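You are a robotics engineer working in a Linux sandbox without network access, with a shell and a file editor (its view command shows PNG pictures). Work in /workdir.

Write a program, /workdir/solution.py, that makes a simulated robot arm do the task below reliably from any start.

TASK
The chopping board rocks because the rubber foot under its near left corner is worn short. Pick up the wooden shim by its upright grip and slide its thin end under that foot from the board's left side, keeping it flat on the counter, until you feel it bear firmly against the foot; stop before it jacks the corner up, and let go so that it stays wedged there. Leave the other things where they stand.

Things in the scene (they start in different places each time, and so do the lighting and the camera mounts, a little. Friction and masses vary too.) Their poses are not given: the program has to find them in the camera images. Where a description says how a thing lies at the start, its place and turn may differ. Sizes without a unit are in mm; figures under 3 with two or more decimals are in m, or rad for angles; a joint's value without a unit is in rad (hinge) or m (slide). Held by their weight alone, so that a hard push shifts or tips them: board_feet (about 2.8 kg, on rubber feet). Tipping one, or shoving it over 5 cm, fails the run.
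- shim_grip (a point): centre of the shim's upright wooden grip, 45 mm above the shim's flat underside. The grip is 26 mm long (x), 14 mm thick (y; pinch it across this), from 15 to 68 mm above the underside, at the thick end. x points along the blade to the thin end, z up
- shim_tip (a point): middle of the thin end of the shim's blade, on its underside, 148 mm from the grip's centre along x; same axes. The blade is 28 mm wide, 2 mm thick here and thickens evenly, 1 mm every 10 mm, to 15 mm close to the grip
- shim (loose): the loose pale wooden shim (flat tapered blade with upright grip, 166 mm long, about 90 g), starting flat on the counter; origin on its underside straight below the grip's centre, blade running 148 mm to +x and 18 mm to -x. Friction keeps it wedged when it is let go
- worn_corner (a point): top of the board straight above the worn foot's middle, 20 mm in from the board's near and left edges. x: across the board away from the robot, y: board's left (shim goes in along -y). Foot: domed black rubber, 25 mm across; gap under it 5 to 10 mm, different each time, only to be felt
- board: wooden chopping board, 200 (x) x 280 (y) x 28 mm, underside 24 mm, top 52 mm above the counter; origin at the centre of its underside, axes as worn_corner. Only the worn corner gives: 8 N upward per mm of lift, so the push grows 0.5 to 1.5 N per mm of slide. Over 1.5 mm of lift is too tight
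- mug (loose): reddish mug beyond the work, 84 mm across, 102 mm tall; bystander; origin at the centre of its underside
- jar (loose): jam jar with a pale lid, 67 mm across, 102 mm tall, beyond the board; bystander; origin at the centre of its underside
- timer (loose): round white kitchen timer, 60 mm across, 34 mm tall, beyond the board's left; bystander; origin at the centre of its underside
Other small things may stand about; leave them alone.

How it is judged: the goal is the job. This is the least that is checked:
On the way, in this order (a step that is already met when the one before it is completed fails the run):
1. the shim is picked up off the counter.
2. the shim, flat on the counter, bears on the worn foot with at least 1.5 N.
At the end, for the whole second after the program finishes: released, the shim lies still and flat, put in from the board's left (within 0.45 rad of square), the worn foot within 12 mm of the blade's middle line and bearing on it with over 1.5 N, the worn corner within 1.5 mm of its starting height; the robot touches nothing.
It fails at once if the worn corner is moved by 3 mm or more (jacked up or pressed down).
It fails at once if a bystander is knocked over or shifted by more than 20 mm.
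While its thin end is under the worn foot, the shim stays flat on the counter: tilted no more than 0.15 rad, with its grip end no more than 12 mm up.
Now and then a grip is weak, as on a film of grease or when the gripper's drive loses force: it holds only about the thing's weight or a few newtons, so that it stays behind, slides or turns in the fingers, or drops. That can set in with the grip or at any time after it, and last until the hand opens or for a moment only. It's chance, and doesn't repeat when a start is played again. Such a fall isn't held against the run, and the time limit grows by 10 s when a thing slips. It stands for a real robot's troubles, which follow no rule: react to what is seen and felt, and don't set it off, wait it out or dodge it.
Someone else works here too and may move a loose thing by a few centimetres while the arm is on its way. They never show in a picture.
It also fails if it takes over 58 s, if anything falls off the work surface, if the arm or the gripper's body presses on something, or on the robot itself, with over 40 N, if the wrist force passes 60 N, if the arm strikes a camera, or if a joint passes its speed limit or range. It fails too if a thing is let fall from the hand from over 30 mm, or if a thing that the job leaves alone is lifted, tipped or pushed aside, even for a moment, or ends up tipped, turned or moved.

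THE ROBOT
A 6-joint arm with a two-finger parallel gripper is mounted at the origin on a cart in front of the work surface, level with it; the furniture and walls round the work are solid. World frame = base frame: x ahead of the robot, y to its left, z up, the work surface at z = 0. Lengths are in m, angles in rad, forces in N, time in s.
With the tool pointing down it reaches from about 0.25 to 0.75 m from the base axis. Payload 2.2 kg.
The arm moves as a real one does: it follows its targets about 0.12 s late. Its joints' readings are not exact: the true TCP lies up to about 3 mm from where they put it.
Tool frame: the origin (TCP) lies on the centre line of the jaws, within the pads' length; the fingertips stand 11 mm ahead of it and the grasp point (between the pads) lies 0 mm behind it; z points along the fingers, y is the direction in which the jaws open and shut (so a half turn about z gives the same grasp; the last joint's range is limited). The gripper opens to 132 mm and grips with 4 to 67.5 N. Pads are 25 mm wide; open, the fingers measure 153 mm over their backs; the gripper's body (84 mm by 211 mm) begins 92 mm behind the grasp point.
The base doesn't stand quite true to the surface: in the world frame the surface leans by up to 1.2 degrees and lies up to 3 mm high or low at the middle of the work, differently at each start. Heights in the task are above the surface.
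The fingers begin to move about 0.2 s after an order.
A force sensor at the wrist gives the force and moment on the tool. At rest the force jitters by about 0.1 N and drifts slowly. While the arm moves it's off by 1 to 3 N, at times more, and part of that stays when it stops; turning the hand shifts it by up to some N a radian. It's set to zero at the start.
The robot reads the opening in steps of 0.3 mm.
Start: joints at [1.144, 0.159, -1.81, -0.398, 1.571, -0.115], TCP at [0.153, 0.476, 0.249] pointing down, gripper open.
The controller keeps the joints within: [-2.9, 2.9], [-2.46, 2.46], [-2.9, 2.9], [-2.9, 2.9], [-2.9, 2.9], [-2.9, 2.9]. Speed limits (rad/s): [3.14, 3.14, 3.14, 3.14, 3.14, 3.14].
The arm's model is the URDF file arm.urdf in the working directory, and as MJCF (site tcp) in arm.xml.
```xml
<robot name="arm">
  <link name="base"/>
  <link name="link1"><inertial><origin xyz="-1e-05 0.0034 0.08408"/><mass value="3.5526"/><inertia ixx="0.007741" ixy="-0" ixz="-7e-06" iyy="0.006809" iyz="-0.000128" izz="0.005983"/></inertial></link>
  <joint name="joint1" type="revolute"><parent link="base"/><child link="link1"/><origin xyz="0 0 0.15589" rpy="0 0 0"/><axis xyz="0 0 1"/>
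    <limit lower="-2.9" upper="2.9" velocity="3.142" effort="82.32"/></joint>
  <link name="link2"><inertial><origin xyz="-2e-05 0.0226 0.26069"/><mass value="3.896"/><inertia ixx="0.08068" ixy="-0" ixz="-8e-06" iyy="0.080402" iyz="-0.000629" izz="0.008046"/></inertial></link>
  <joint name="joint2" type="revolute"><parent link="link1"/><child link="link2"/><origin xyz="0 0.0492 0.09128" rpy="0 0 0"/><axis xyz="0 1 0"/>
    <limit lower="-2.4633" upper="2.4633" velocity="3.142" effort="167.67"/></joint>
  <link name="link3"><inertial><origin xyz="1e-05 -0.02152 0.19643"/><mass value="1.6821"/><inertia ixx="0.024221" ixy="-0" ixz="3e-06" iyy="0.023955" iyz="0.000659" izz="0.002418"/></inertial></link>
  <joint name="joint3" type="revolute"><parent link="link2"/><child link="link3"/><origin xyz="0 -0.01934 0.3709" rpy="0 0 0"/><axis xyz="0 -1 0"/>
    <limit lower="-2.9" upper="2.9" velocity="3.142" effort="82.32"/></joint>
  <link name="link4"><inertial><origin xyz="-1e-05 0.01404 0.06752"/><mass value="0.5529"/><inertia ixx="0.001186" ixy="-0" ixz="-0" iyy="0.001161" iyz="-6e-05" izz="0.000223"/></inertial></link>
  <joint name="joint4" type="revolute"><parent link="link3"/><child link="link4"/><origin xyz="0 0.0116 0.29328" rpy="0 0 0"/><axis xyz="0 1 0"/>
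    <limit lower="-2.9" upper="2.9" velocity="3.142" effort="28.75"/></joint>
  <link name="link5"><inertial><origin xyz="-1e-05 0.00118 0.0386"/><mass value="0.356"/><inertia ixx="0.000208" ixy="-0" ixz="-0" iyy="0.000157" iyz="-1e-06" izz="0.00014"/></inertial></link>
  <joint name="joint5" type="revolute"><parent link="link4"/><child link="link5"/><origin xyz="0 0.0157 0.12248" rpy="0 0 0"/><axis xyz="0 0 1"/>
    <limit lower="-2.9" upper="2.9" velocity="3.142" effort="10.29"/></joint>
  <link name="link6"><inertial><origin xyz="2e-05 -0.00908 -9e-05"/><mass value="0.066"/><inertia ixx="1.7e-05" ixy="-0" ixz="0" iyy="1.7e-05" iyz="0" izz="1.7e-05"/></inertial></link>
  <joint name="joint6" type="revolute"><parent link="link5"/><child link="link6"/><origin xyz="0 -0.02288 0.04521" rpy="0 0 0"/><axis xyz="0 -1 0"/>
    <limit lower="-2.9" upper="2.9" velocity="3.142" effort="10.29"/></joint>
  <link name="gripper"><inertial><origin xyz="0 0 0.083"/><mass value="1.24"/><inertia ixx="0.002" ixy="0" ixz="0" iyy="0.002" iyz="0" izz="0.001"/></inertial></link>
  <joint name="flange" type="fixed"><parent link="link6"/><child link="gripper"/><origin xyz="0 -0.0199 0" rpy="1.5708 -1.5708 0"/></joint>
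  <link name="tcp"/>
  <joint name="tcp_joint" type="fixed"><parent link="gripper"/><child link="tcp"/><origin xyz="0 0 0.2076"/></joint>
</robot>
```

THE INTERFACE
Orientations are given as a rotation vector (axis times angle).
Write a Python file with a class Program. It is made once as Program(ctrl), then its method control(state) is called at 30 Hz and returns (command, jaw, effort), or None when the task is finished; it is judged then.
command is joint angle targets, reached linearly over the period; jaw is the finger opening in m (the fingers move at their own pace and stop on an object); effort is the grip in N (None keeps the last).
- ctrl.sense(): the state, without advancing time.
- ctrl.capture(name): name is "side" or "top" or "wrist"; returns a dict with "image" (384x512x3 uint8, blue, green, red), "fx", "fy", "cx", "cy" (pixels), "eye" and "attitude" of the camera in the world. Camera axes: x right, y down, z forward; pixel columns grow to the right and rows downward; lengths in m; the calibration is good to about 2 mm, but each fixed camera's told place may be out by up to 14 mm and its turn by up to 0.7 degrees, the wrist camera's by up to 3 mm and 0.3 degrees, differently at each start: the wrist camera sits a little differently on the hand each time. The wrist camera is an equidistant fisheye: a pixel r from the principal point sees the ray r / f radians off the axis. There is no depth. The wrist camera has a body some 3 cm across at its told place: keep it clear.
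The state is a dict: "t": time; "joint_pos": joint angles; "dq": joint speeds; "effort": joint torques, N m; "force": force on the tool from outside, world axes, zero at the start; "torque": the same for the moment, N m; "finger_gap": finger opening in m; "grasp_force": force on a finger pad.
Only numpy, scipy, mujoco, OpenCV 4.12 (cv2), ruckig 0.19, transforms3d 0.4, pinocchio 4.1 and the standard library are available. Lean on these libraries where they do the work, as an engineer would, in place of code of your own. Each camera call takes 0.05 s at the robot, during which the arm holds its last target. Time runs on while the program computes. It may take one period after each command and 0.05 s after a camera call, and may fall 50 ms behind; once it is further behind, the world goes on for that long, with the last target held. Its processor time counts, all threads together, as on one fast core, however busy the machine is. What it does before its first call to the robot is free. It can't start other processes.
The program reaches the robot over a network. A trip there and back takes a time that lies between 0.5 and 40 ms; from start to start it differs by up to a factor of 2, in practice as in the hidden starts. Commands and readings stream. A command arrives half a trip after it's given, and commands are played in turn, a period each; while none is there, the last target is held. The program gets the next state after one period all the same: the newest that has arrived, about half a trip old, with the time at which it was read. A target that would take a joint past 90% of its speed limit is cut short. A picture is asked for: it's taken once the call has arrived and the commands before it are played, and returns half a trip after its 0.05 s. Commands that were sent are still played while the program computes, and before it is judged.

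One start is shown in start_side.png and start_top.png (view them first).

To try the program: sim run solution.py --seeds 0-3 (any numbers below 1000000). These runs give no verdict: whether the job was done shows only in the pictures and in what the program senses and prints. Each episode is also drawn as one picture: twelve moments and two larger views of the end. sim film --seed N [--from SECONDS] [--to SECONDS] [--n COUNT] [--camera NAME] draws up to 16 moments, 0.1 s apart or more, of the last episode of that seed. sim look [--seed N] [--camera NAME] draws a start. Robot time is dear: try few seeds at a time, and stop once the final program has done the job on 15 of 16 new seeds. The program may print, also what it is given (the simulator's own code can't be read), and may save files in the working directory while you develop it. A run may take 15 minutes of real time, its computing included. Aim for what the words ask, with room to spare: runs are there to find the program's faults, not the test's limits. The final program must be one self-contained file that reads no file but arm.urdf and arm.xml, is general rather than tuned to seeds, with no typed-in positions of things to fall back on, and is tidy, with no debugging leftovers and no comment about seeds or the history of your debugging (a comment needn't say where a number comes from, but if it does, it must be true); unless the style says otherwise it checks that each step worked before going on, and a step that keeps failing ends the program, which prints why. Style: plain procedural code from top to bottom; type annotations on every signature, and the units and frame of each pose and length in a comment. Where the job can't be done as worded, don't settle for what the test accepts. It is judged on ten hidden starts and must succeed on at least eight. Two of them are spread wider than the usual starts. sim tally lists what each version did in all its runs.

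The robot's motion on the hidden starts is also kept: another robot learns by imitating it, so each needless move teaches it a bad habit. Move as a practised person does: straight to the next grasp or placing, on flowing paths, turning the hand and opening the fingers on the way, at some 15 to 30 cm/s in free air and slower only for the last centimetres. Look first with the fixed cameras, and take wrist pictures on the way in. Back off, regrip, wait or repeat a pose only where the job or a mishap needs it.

```bash
cd /workdir; ls -la; cat arm.xml; sim --help; sim run --help; sim look --help; sim film --help; nproc
```

View /workdir/start_side.png

View /workdir/start_top.png

```text
total 516
drwxr-xr-x  3 agent agent   4096 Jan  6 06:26 .
drwxr-xr-x 23 root  root    4096 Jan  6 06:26 ..
-rw-r--r--  1 agent agent   3021 Jan  1  1970 arm.urdf
-rw-r--r--  1 agent agent   2059 Jan  1  1970 arm.xml
drwxr-xr-x  2 agent agent   4096 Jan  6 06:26 pics
-rw-r--r--  1 agent agent 236721 Jan  1  1970 start_side.png
-rw-r--r--  1 agent agent 267772 Jan  1  1970 start_top.png
<mujoco model="arm">
  <compiler angle="radian" eulerseq="XYZ"/>
  <worldbody>
    <body name="link1" pos="0 0 0.15589" euler="0 0 0">
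      <joint name="joint1" axis="0 0 1" range="-2.9 2.9" armature="1.7"/>
      <inertial pos="-1e-05 0.0034 0.08408" mass="3.5526" fullinertia="0.007741 0.006809 0.005983 -0 -7e-06 -0.000128"/>
      <body name="link2" pos="0 0.0492 0.09128" euler="0 0 0">
        <joint name="joint2" axis="0 1 0" range="-2.4633 2.4633" armature="4.17"/>
        <inertial pos="-2e-05 0.0226 0.26069" mass="3.896" fullinertia="0.08068 0.080402 0.008046 -0 -8e-06 -0.000629"/>
        <body name="link3" pos="0 -0.01934 0.3709" euler="0 0 0">
          <joint name="joint3" axis="0 -1 0" range="-2.9 2.9" armature="1.51"/>
          <inertial pos="1e-05 -0.02152 0.19643" mass="1.6821" fullinertia="0.024221 0.023955 0.002418 -0 3e-06 0.000659"/>
          <body name="link4" pos="0 0.0116 0.29328" euler="0 0 0">
            <joint name="joint4" axis="0 1 0" range="-2.9 2.9" armature="0.213"/>
            <inertial pos="-1e-05 0.01404 0.06752" mass="0.5529" fullinertia="0.001186 0.001161 0.000223 -0 -0 -6e-05"/>
            <body name="link5" pos="0 0.0157 0.12248" euler="0 0 0">
              <joint name="joint5" axis="0 0 1" range="-2.9 2.9" armature="0.0499"/>
              <inertial pos="-1e-05 0.00118 0.0386" mass="0.356" fullinertia="0.000208 0.000157 0.00014 -0 -0 -1e-06"/>
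              <body name="link6" pos="0 -0.02288 0.04521" euler="0 0 0">
                <joint name="joint6" axis="0 -1 0" range="-2.9 2.9" armature="0.04"/>
                <inertial pos="2e-05 -0.00908 -9e-05" mass="0.066" fullinertia="1.7e-05 1.7e-05 1.7e-05 -0 0 0"/>
                <body name="gripper" pos="0 -0.0199 0" euler="1.5708 -1.5708 0">
                  <inertial pos="0 0 0.083" mass="1.24" diaginertia="0.002 0.002 0.001"/>
                  <site name="tcp" pos="0 0 0.2076"/>
                </body>
              </body>
            </body>
          </body>
        </body>
      </body>
    </body>
  </worldbody>
</mujoco>usage: sim [-h] {run,look,film,tally} ...

positional arguments:
  {run,look,film,tally}

options:
  -h, --help            show this help message and exit
usage: sim run [-h] [--seeds SEEDS] [--film] program

positional arguments:
  program

options:
  -h, --help     show this help message and exit
  --seeds SEEDS
  --film
usage: sim look [-h] [--seed SEED] [--camera CAMERA]

options:
  -h, --help       show this help message and exit
  --seed SEED
  --camera CAMERA
usage: sim film [-h] [--seed SEED] [--from START] [--to STOP] [--n N]
                [--camera CAMERA]

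options:
  -h, --help       show this help message and exit
  --seed SEED
  --from START
  --to STOP
  --n N
  --camera CAMERA
4
```

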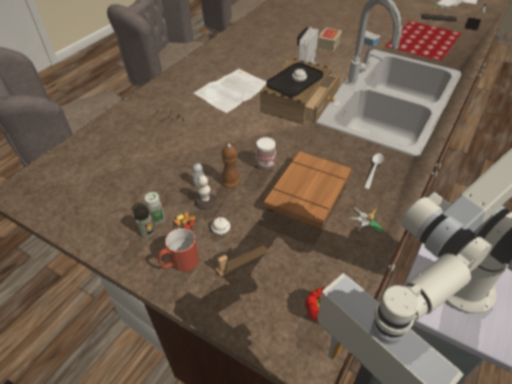

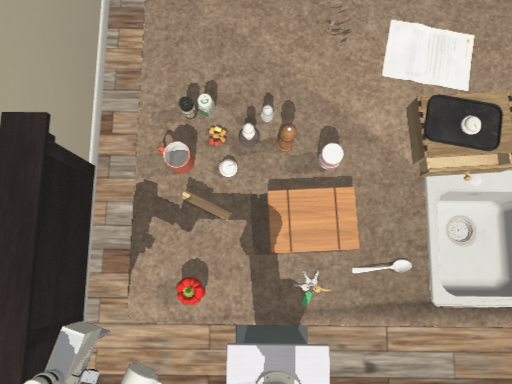

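```bash
cd /workdir; for s in 0 1 2 3 4 5; do sim look --seed $s; done; sim look --seed 0 --camera wrist; ls -la pics; python3 -c "import cv2,sys;print(sys.version)"; sim tally
```

```text
picture: /workdir/pics/look_1.png
picture: /workdir/pics/look_2.png
picture: /workdir/pics/look_3.png
picture: /workdir/pics/look_4.png
picture: /workdir/pics/look_5.png
picture: /workdir/pics/look_6.png
picture: /workdir/pics/look_7.png
total 1740
drwxr-xr-x 2 agent agent   4096 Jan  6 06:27 .
drwxr-xr-x 3 agent agent   4096 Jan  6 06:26 ..
-rw-r--r-- 1 agent agent 244664 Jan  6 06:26 look_1.png
-rw-r--r-- 1 agent agent 247384 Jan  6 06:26 look_2.png
-rw-r--r-- 1 agent agent 252309 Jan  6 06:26 look_3.png
-rw-r--r-- 1 agent agent 246920 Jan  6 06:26 look_4.png
-rw-r--r-- 1 agent agent 239734 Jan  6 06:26 look_5.png
-rw-r--r-- 1 agent agent 251807 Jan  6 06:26 look_6.png
-rw-r--r-- 1 agent agent 275364 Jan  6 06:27 look_7.png
3.13.15 (main, Aug  5 2026, 12:25:43) [GCC 15.3.0]
no runs yet
```

```bash
cd /workdir; for s in 0 1 2 3 4 5 6 7 8 9 10 11; do sim look --seed $s --camera top; done; python3 -c "
import cv2,numpy as np
im=[cv2.imread(f'pics/look_{i}.png') for i in range(1,7)]
cv2.imwrite('a.png',np.vstack([np.hstack(im[:3]),np.hstack(im[3:])]))
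im=[cv2.imread(f'pics/look_{i}.png') for i in range(8,20)]
cv2.imwrite('b.png',np.vstack([np.hstack(im[i:i+4]) for i in (0,4,8)]))
"
```

View /workdir/a.png

View /workdir/b.png

View /workdir/pics/look_7.png

```text
picture: /workdir/pics/look_8.png
picture: /workdir/pics/look_9.png
picture: /workdir/pics/look_10.png
picture: /workdir/pics/look_11.png
picture: /workdir/pics/look_12.png
picture: /workdir/pics/look_13.png
picture: /workdir/pics/look_14.png
picture: /workdir/pics/look_15.png
picture: /workdir/pics/look_16.png
picture: /workdir/pics/look_17.png
picture: /workdir/pics/look_18.png
picture: /workdir/pics/look_19.png
```

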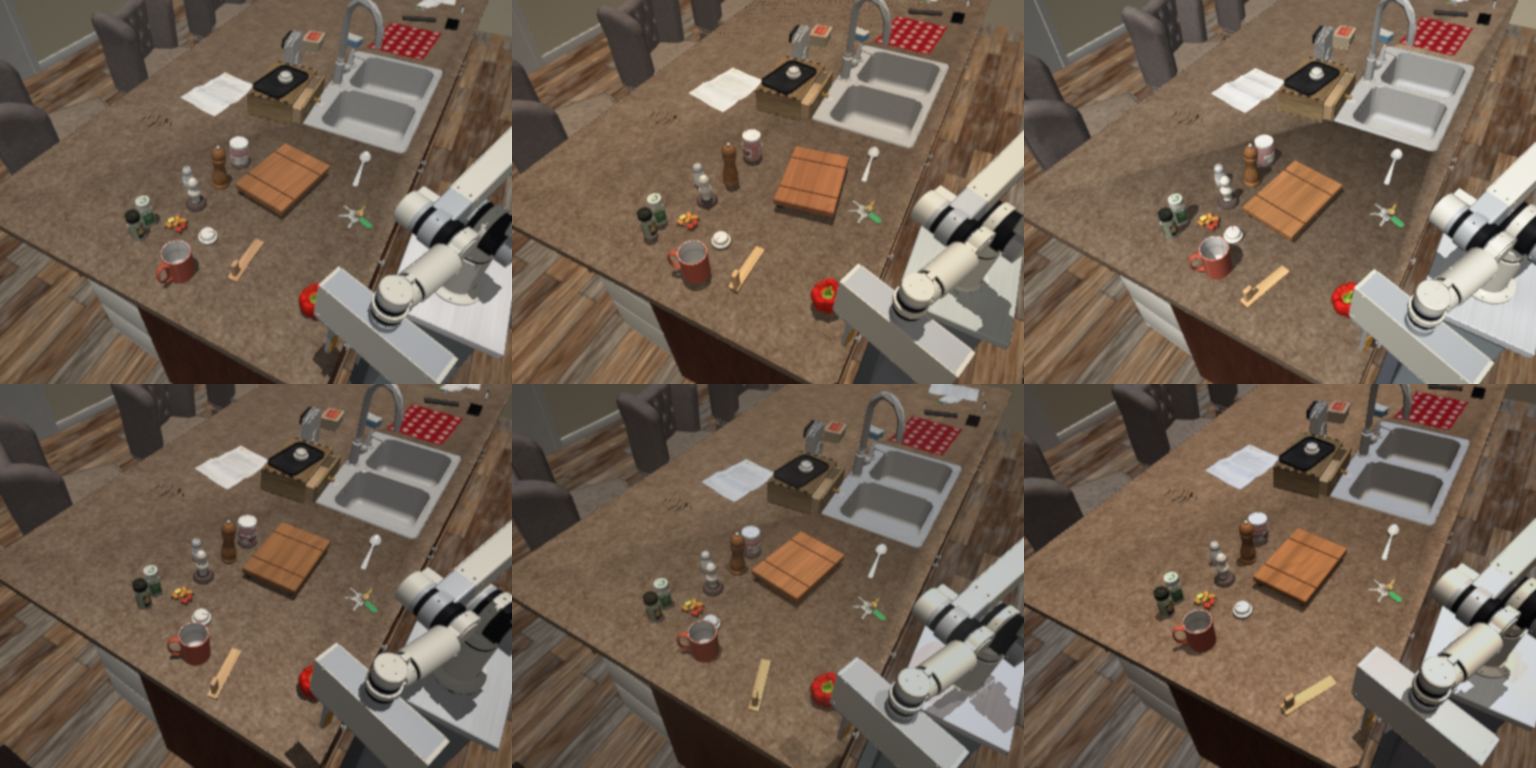

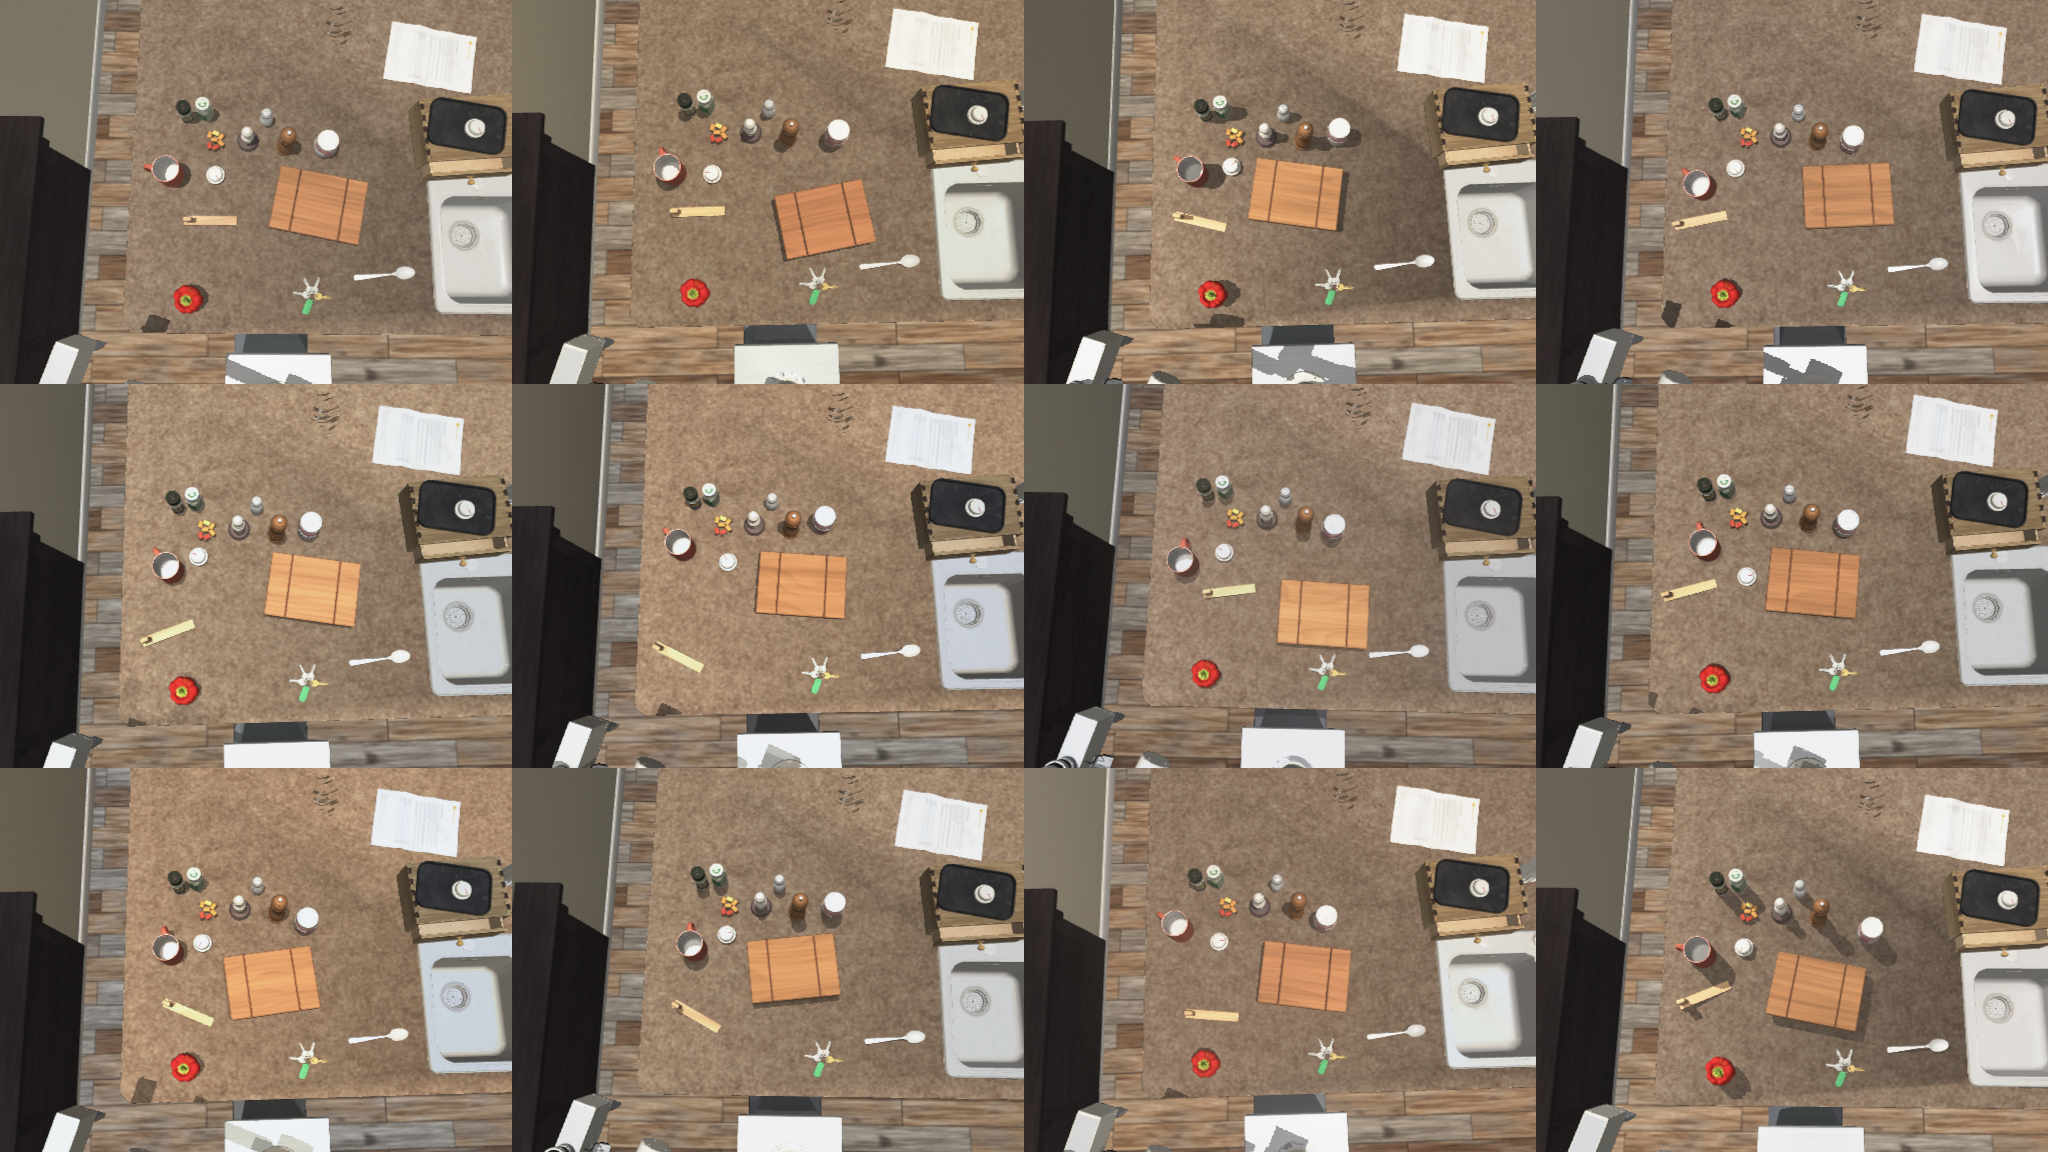

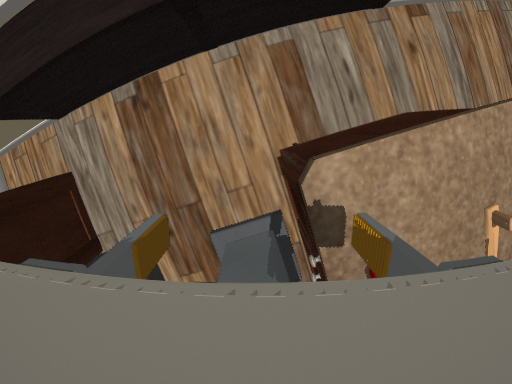

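```bash
cd /workdir; mkdir -p data; cat > probe0.py <<'E'
import pickle,time,numpy as np
class Program:
    def __init__(s,ctrl): s.c=ctrl
    def control(s,st):
        d={n:s.c.capture(n) for n in('top','side','wrist')}
        d['st']=st
        print(st, s.c.sense()['t'])
        for n in('top','side','wrist'): print(n,{k:v for k,v in d[n].items() if k!='image'})
        pickle.dump(d,open(f'data/p0_{time.time_ns()}.pkl','wb'))
        return None
E
sim run probe0.py --seeds 0-1; ls data; sim tally
```

```text
seed 0: ran (1.54 s)
  peaks (forces smoothed over 0.04 s; joint_speed as a share of its limit): {'wrist_N': 0.03, 'joint_speed': 0.0}
  printed:
    {'t': 0.0, 'joint_pos': array([ 1.14440189,  0.15946717, -1.81064357, -0.39713022,  1.57080322,
           -0.11460433]), 'dq': array([ 0.00036858, -0.00032115, -0.00052277,  0.00078819, -0.00040834,
           -0.00039479]), 'effort': array([-1.01499565e-02, -1.57442382e+01,  1.17454162e+01, -3.01775199e+00,
           -1.34827289e-02,  1.55318922e-02]), 'force': array([0., 0., 0.]), 'torque': array([-4.15078871e-05, -5.84029232e-04,  3.53285356e-04]), 'grasp_force': 0.0, 'finger_gap': 0.132354} 0.225
    top {'fx': 425.29072321923616, 'fy': 425.29072321923616, 'cx': 260.0654873334237, 'cy': 191.33081138733638, 'eye': array([0.42817283, 0.04501477, 1.36418144]), 'attitude': array([-2.12547443,  2.13374322, -0.16932889])}
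    side {'fx': 413.7070414357589, 'fy': 413.7070414357589, 'cx': 256.46160820428736, 'cy': 195.18561549071717, 'eye': array([0.17099545, 0.81847912, 1.02368474]), 'attitude': array([-0.68433415,  2.66723954, -1.04894157])}
    wrist {'fx': 297.3186396354542, 'fy': 297.3186396354542, 'cx': 257.04626294195856, 'cy': 194.90618832022594, 'eye': array([0.17188563, 0.53991869, 0.43604389]), 'attitude': array([ 2.89388969, -0.45366193, -0.04956498])}
seed 1: ran (1.52 s)
  peaks (forces smoothed over 0.04 s; joint_speed as a share of its limit): {'wrist_N': 0.17, 'joint_speed': 0.0}
  printed:
    {'t': 0.0, 'joint_pos': array([ 1.14442163,  0.15945512, -1.81060386, -0.3971271 ,  1.57081119,
           -0.11459909]), 'dq': array([-5.91476619e-05,  2.82169803e-05, -3.99300229e-04,  5.43182274e-04,
            6.39230969e-04,  8.02331216e-04]), 'effort': array([-2.36251748e-01, -1.54686827e+01,  1.65135057e+01, -3.03686126e+00,
            1.56010437e-02,  3.59559569e-02]), 'force': array([0., 0., 0.]), 'torque': array([0.00676923, 0.00451256, 0.00255072]), 'grasp_force': 0.0, 'finger_gap': 0.132354} 0.2167
    top {'fx': 425.29072321923616, 'fy': 425.29072321923616, 'cx': 260.0654873334237, 'cy': 191.33081138733638, 'eye': array([0.43997129, 0.05400943, 1.35373966]), 'attitude': array([-2.13556552,  2.17617448, -0.13940037])}
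    side {'fx': 413.7070414357589, 'fy': 413.7070414357589, 'cx': 256.46160820428736, 'cy': 195.18561549071717, 'eye': array([0.20567037, 0.83512473, 1.04253423]), 'attitude': array([-0.67382232,  2.70141592, -1.06117046])}
    wrist {'fx': 297.3186396354542, 'fy': 297.3186396354542, 'cx': 257.04626294195856, 'cy': 194.90618832022594, 'eye': array([0.17187743, 0.53992607, 0.43607332]), 'attitude': array([ 2.89394444, -0.45364424, -0.04955363])}
2 run
p0_1799216867600721358.pkl
p0_1799216867766621487.pkl
version 1, probe0.py: 2 runs, on seeds 0-1; peak wrist force 0 N, highest fall 0 mm, largest shift of a thing to be left alone 0 mm
The program as it stands hasn't run.
```

```bash
cd /workdir; cat > k.py <<'E'
import mujoco,numpy as np,pickle,glob
from scipy.spatial.transform import Rotation as R
np.set_printoptions(precision=4,suppress=True)
m=mujoco.MjModel.from_xml_path('arm.xml');d=mujoco.MjData(m)
for f in sorted(glob.glob('data/p0*')):
    D=pickle.load(open(f,'rb'))
    d.qpos[:]=D['st']['joint_pos'];mujoco.mj_kinematics(m,d)
    p=d.site_xpos[0];Rt=d.site_xmat[0].reshape(3,3)
    print(p,Rt)
    w=D['wrist'];print(Rt.T@(w['eye']-p),Rt.T@R.from_rotvec(w['attitude']).as_matrix())
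E
python3 k.py; python3 -c "
import cv2,numpy as np
a=cv2.imread('start_top.png')[130:290,140:380];b=cv2.imread('start_side.png')[140:300,140:380]
c=cv2.imread('pics/look_19.png')[150:310,120:360];d=cv2.imread('pics/look_3.png')[150:310,140:380]
cv2.imwrite('a.png',cv2.resize(np.vstack([np.hstack([a,b]),np.hstack([c,d])]),None,fx=4,fy=4,interpolation=cv2.INTER_CUBIC))"
```

View /workdir/a.png

```text
[0.1532 0.4755 0.2486] [[ 0.3068  0.9518 -0.0009]
 [ 0.9518 -0.3068 -0.002 ]
 [-0.0022 -0.0003 -1.    ]]
[ 0.0667 -0.002  -0.1876] [[ 0.0007 -0.9775 -0.2109]
 [ 1.      0.0008 -0.0001]
 [ 0.0002 -0.2109  0.9775]]
[0.1532 0.4755 0.2486] [[ 0.3068  0.9518 -0.0009]
 [ 0.9518 -0.3068 -0.0019]
 [-0.0021 -0.0003 -1.    ]]
[ 0.0667 -0.002  -0.1876] [[ 0.0007 -0.9775 -0.2108]
 [ 1.      0.0008 -0.0001]
 [ 0.0002 -0.2108  0.9775]]
```

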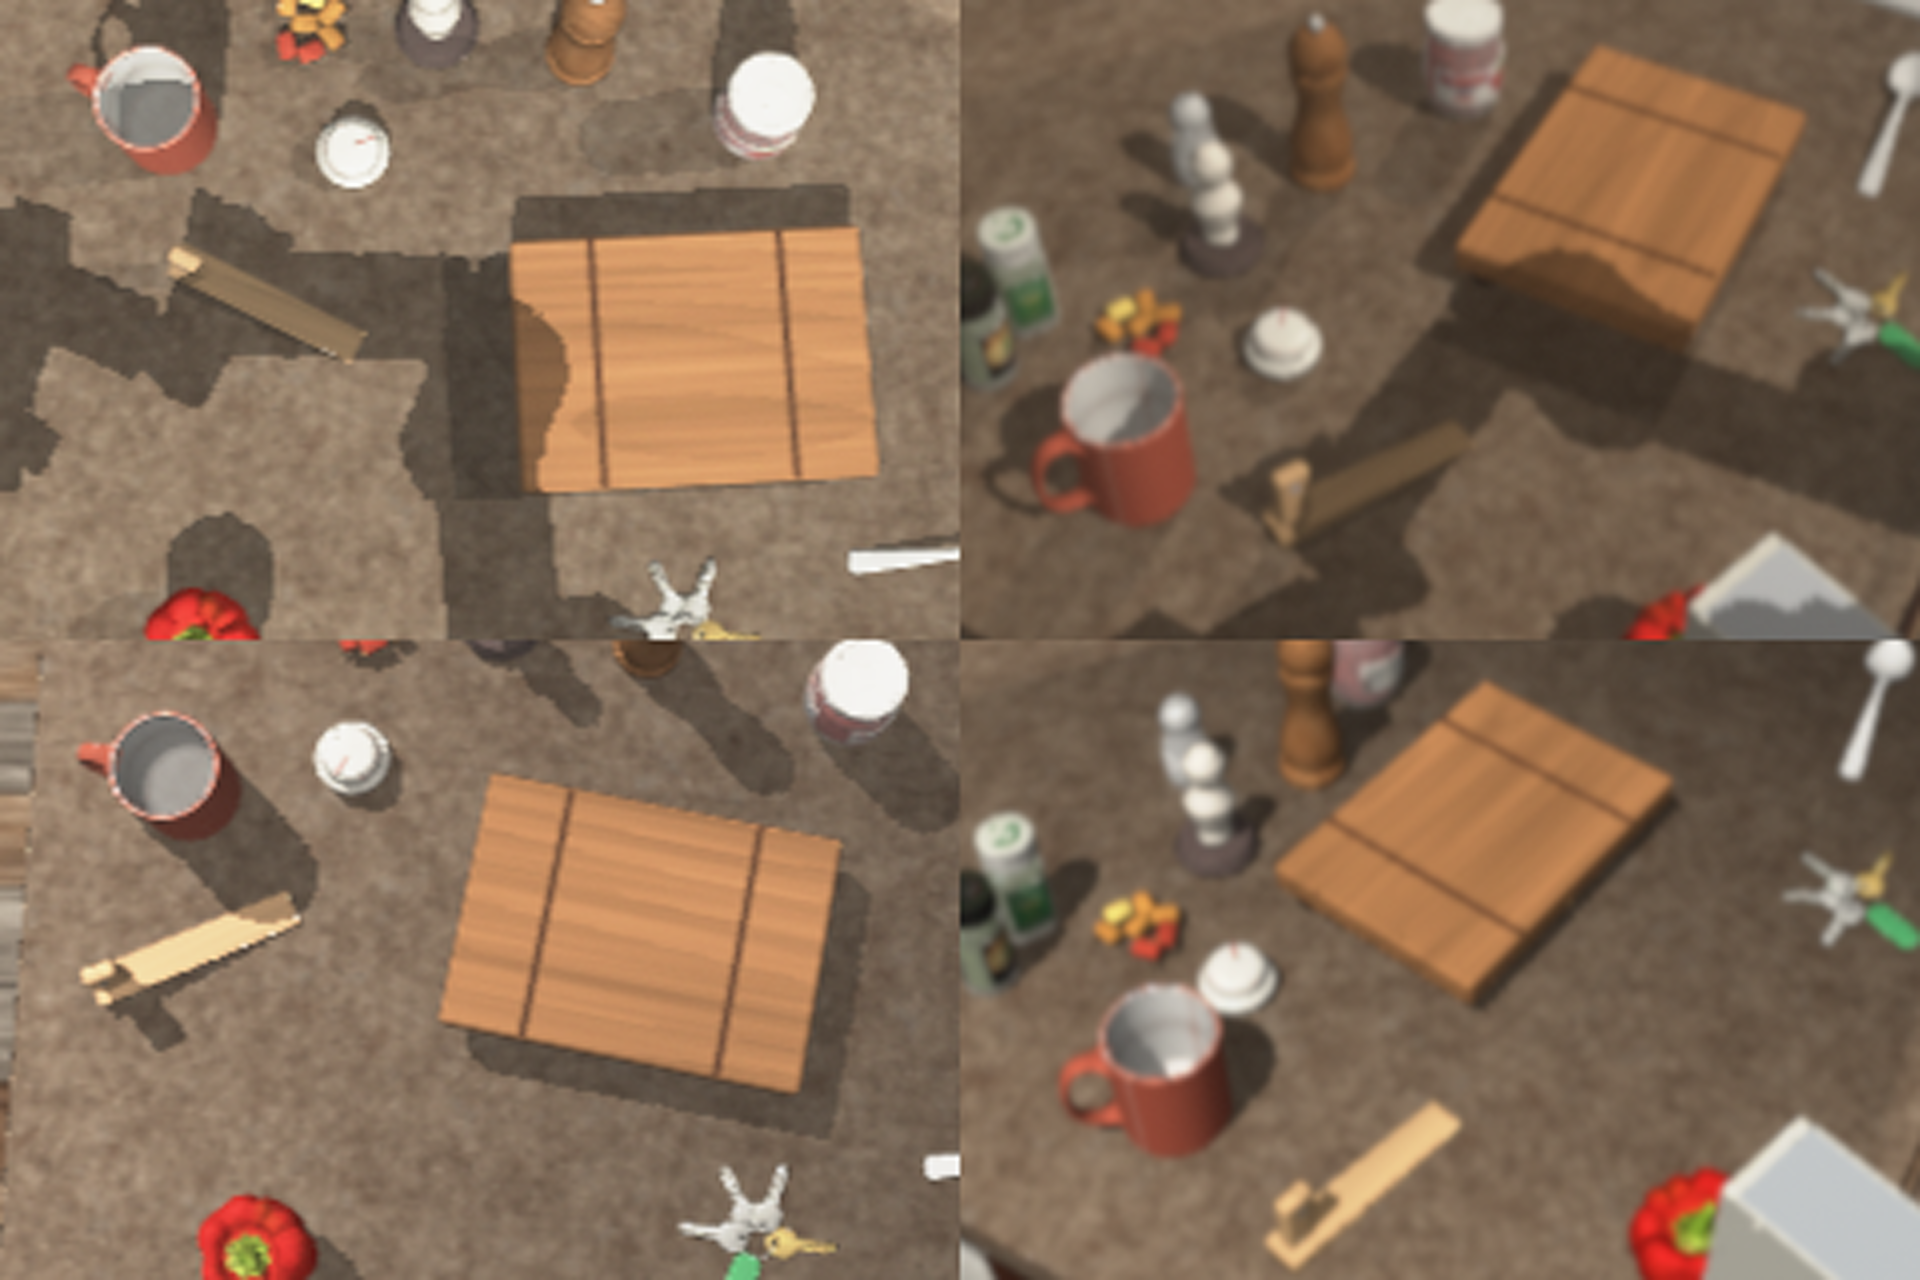

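```bash
cd /workdir; cat > v.py <<'E'
import cv2,numpy as np
fs=['start_top.png']+[f'pics/look_{i}.png' for i in (8,9,10,14,16,17,19)]
rows=[]
for f in fs:
    im=cv2.imread(f)[140:290,130:380]
    L=np.log(cv2.GaussianBlur(im.astype(np.float32),(0,0),.6)+2)
    rb=L[...,2]-L[...,0];gb=L[...,1]-L[...,0];rg=L[...,2]-L[...,1]
    g=lambda a,s:cv2.cvtColor(np.clip(100+(a-np.median(a))*s,0,255).astype(np.uint8),cv2.COLOR_GRAY2BGR)
    rows.append(np.hstack([im,g(rb,350),g(gb,500),g(rg,500)]))
    print(f,np.median(rb),np.median(gb))
cv2.imwrite('a.png',cv2.resize(np.vstack(rows),None,fx=1.6,fy=1.6))
E
python3 v.py
```

View /workdir/a.png

```text
start_top.png 0.33487797 0.18333364
pics/look_8.png 0.33625484 0.17954826
pics/look_9.png 0.38861585 0.21259809
pics/look_10.png 0.35517383 0.19001126
pics/look_14.png 0.33538222 0.17121744
pics/look_16.png 0.41681695 0.22097635
pics/look_17.png 0.35762691 0.19119811
pics/look_19.png 0.33563757 0.17413831
```

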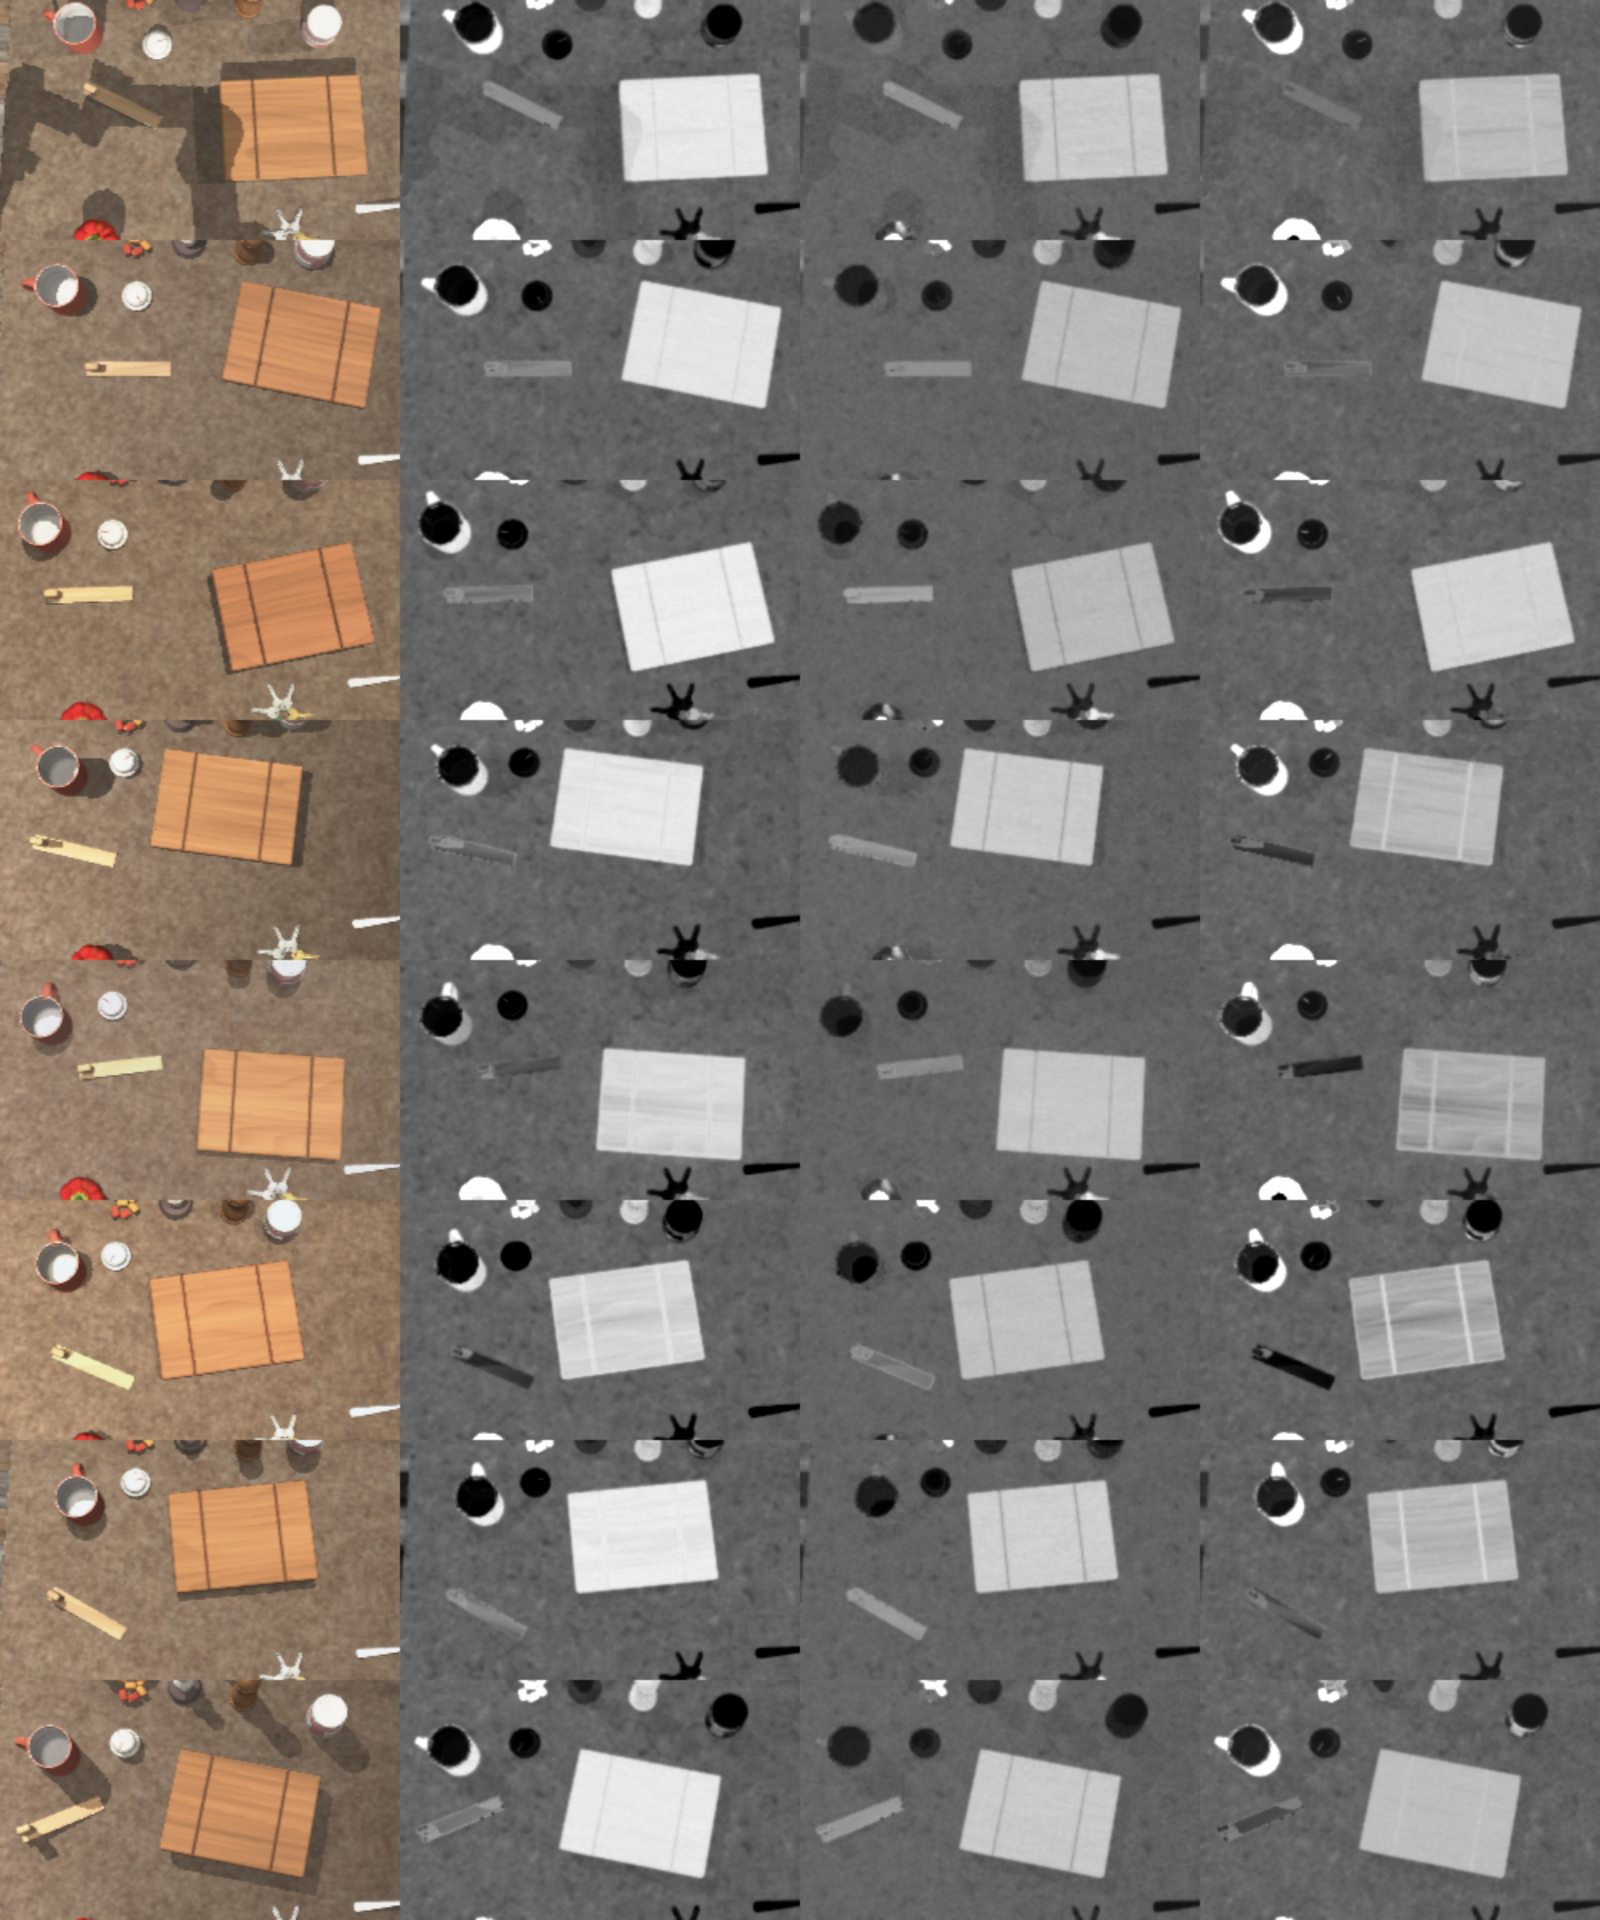

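```bash
cd /workdir; cat > probe1.py <<'E'
import pickle,time,numpy as np,cv2,mujoco
from scipy.spatial.transform import Rotation as R
from ruckig import Ruckig,InputParameter,OutputParameter,Result
M=mujoco.MjModel.from_xml_path('arm.xml');D=mujoco.MjData(M)
def fk(q):
    D.qpos[:]=q;mujoco.mj_kinematics(M,D);return D.site_xpos[0].copy(),D.site_xmat[0].reshape(3,3).copy()
def ik(p,Rm,q):
    q=q.copy();J=np.zeros((6,6))
    for _ in range(4):
        a,B=fk(q);mujoco.mj_comPos(M,D);mujoco.mj_jacSite(M,D,J[:3],J[3:],0)
        q+=np.linalg.solve(J,np.r_[p-a,R.from_matrix(Rm@B.T).as_rotvec()])
    return q
def rot(yaw,pitch=0): return R.from_euler('ZYX',[yaw,pitch,np.pi]).as_matrix()
def project(c,P):
    v=(P-c['eye'])@R.from_rotvec(c['attitude']).as_matrix()
    if c['fish']:
        r=np.hypot(v[...,0],v[...,1])+1e-9;s=np.arctan2(r,v[...,2])/r
    else: s=1/v[...,2]
    return np.stack([c['cx']+c['fx']*v[...,0]*s,c['cy']+c['fy']*v[...,1]*s],-1).astype(np.float32)
def plan(c,ctr,half,z,px=.002):
    g=np.arange(-half,half,px);X,Y=np.meshgrid(ctr[0]+g,ctr[1]+g)
    im=cv2.remap(c['image'],project(c,np.dstack([X,Y,0*X+z])),None,cv2.INTER_LINEAR)
    L=np.log(im.astype(np.float32)+2);rb=L[...,2]-L[...,0];gb=L[...,1]-L[...,0]
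    ok=(rb>.15)&(rb<.65)
    return rb-np.median(rb[ok]),gb-np.median(gb[ok]),im
def board(c):
    rb,gb,im=plan(c,(.45,0),.4,.052)
    m=cv2.morphologyEx((rb>.25).astype(np.uint8),cv2.MORPH_OPEN,np.ones((9,9)))
    k=max(cv2.findContours(m,0,1)[0],key=cv2.contourArea);(u,v),wh,a=cv2.minAreaRect(k)
    print('board',wh)
    return np.array([.05+u*.002,-.4+v*.002,(np.radians(a)+np.pi/4)%(np.pi/2)-np.pi/4])
def shim(c,ctr,half,yaws):
    rb,gb,im=plan(c,ctr,half,.008)
    m=np.clip((gb+np.maximum(im[...,1]-190.,0)*.003-.04)/.06,0,1)*(rb<.3)*(gb<.4);m=m.astype(np.float32)
    n=len(m);best=(-9,)
    for y in yaws:
        A=cv2.getRotationMatrix2D((n/2,n/2),np.degrees(y),1);w=cv2.warpAffine(m,A,(n,n))
        s=2*cv2.blur(w,(83,13))-2*cv2.blur(w,(93,25))
        _,v,_,l=cv2.minMaxLoc(s)
        if v>best[0]: best=(v,y,cv2.invertAffineTransform(A)@[*l,1])
    v,y,l=best;p=np.array(ctr)-half+l*.002-.065*np.array([np.cos(y),np.sin(y)])
    print('shim',v,p,y);return np.r_[p,y]
class Program:
    def __init__(s,c): s.c=c;s.g=s.run();s.log=[];s.pics=[];s.jaw=.06;s.eff=40
    def control(s,st):
        s.st=st;r=next(s.g,None)
        s.log.append(dict(st,cmd=s.x.copy(),ph=s.ph))
        if r is None: pickle.dump((s.log,s.pics),open(f'data/p1_{time.time_ns()}.pkl','wb'))
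        return r
    def cap(s,n):
        c=s.c.capture(n);c['fish']=n=='wrist';c['t']=s.st['t'];c['n']=n;s.pics.append(c);return c
    def out(s):
        s.q=ik(s.x[:3],rot(*s.x[3:]),s.q);return s.q,s.jaw,s.eff
    def go(s,x,T):
        a=s.x.copy();n=int(T*30)
        for i in range(1,n+1):
            u=i/n;s.x=a+(np.array(x)-a)*u**3*(10-15*u+6*u*u);yield s.out()
    def wait(s,T):
        for i in range(int(T*30)): yield s.out()
    def run(s):
        s.ph='app';s.q=s.st['joint_pos'].copy();p,Rm=fk(s.q);s.x=np.r_[p,np.arctan2(Rm[1,0],Rm[0,0]),0]
        c=s.cap('top');s.cap('side');b=board(c);h=shim(c,(.42,.25),.3,-np.pi/2+np.arange(-1,1,.05))
        yield from s.go([h[0],h[1],.16,h[2],0],2);c=s.cap('wrist');yield from s.wait(.3);c=s.cap('wrist')
        h0=h;h=shim(c,h[:2]+.065*np.array([np.cos(h[2]),np.sin(h[2])]),.15,h[2]+np.arange(-.2,.2,.02))
        b[:2]+=h[:2]-h0[:2]
        yield from s.go([h[0],h[1],.1,h[2],0],.6);s.cap('wrist')
        yield from s.go([h[0],h[1],.045,h[2],0],.6);yield from s.wait(.2);s.cap('wrist')
        s.ph='close';s.jaw=0;yield from s.wait(1.);s.cap('wrist');print(s.st)
        s.ph='lift';yield from s.go([h[0],h[1],.085,h[2],0],.6);yield from s.wait(.4);s.cap('wrist')
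        ex=np.array([np.cos(b[2]),np.sin(b[2])]);ey=np.array([-ex[1],ex[0]]);foot=b[:2]-.08*ex+.12*ey
        p=foot+ey*.19
        s.ph='carry';yield from s.go([*p,.057,b[2]-np.pi/2,0],1.2);yield from s.wait(.5);s.cap('wrist')
        s.ph='down';f0=s.st['force'].copy()
        while s.st['force'][2]-f0[2]<4 and s.x[2]>.035: s.x[2]-=.005/30;yield s.out()
        s.ph='rest';yield from s.wait(.5);s.cap('wrist')
        s.ph='pitch'
        for dp in (.006,-.006,0):
            x=s.x.copy();x[4]=dp;yield from s.go(x,.6)
        s.ph='slide';
        for i in range(200):
            s.x[:2]-=ey*.02/30;s.x[2]+=np.clip((s.st['force'][2]-f0[2]-2)*.00002,-.0001,.0001);yield s.out()
            if (s.st['force']-f0)[:2]@ey>8: break
        s.ph='hold';yield from s.wait(.6);s.cap('wrist');s.ph='open';s.jaw=.04;yield from s.wait(.8);s.cap('wrist')
        x=s.x.copy();x[2]=.13;yield from s.go(x,.8);s.cap('wrist');s.cap('side');s.cap('top')
E
sim run probe1.py --seeds 0-1; ls data pics
```

```text
seed 0: ran (23.88 s)
  peaks (forces smoothed over 0.04 s; joint_speed as a share of its limit): {'wrist_N': 18.28, 'joint_speed': 0.6}
  printed:
    board (139.4276123046875, 99.86431121826172)
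    shim 0.8388731479644775 [0.566 0.283] -1.5707963267948957
    shim 0.8991025686264038 [0.55470209 0.28278701] -1.5507963267948959
    {'t': 5.1667, 'joint_pos': array([ 0.37954492,  0.76655965, -1.64756062, -0.84362649,  1.57079754,
            1.93024991]), 'dq': array([-0.0006918 , -0.00012248,  0.0001273 , -0.00050271, -0.00035336,
            0.00024618]), 'effort': array([  5.06279929, -20.07318049,   3.97904453,  -4.39936042,
            -0.0260856 ,  -0.69861227]), 'force': array([-0.67033729, -4.28409302,  1.48914228]), 'torque': array([-0.19844571,  0.11961194, -0.03280878]), 'grasp_force': 39.95339334011078, 'finger_gap': 0.013932}
seed 1: ran (22.75 s)
  peaks (forces smoothed over 0.04 s; joint_speed as a share of its limit): {'wrist_N': 16.79, 'joint_speed': 0.64}
  printed:
    board (98.92364501953125, 138.63621520996094)
    shim 0.888198971748352 [0.554 0.351] -1.5707963267948957
    shim 0.8911764621734619 [0.566 0.335] -1.5707963267948957
    {'t': 5.175, 'joint_pos': array([ 0.44713062,  0.83279352, -1.49498453, -0.75762393,  1.57076999,
            2.01796888]), 'dq': array([-9.01114522e-04,  7.05621351e-04,  5.66238077e-04,  6.87732337e-05,
            5.81948957e-05,  2.21426557e-04]), 'effort': array([ -2.87615686, -21.73911338,   4.56006986,  -3.78127279,
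            -0.0498718 ,  -0.57813792]), 'force': array([-2.09274535,  2.30592286,  0.0703537 ]), 'torque': array([-0.0696909 ,  0.00909936, -0.0409831 ]), 'grasp_force': 39.76010262966156, 'finger_gap': 0.013932}
seed 0 drawn, picture: /workdir/pics/film_4_0.png
seed 1 drawn, picture: /workdir/pics/film_4_1.png
2 run
data:
p0_1799216867600721358.pkl
p0_1799216867766621487.pkl
p1_1799217067544703689.pkl
p1_1799217068438885049.pkl

pics:
film_4_0.png
film_4_1.png
look_1.png
look_10.png
look_11.png
look_12.png
look_13.png
look_14.png
look_15.png
look_16.png
look_17.png
look_18.png
look_19.png
look_2.png
look_3.png
look_4.png
look_5.png
look_6.png
look_7.png
look_8.png
look_9.png
```

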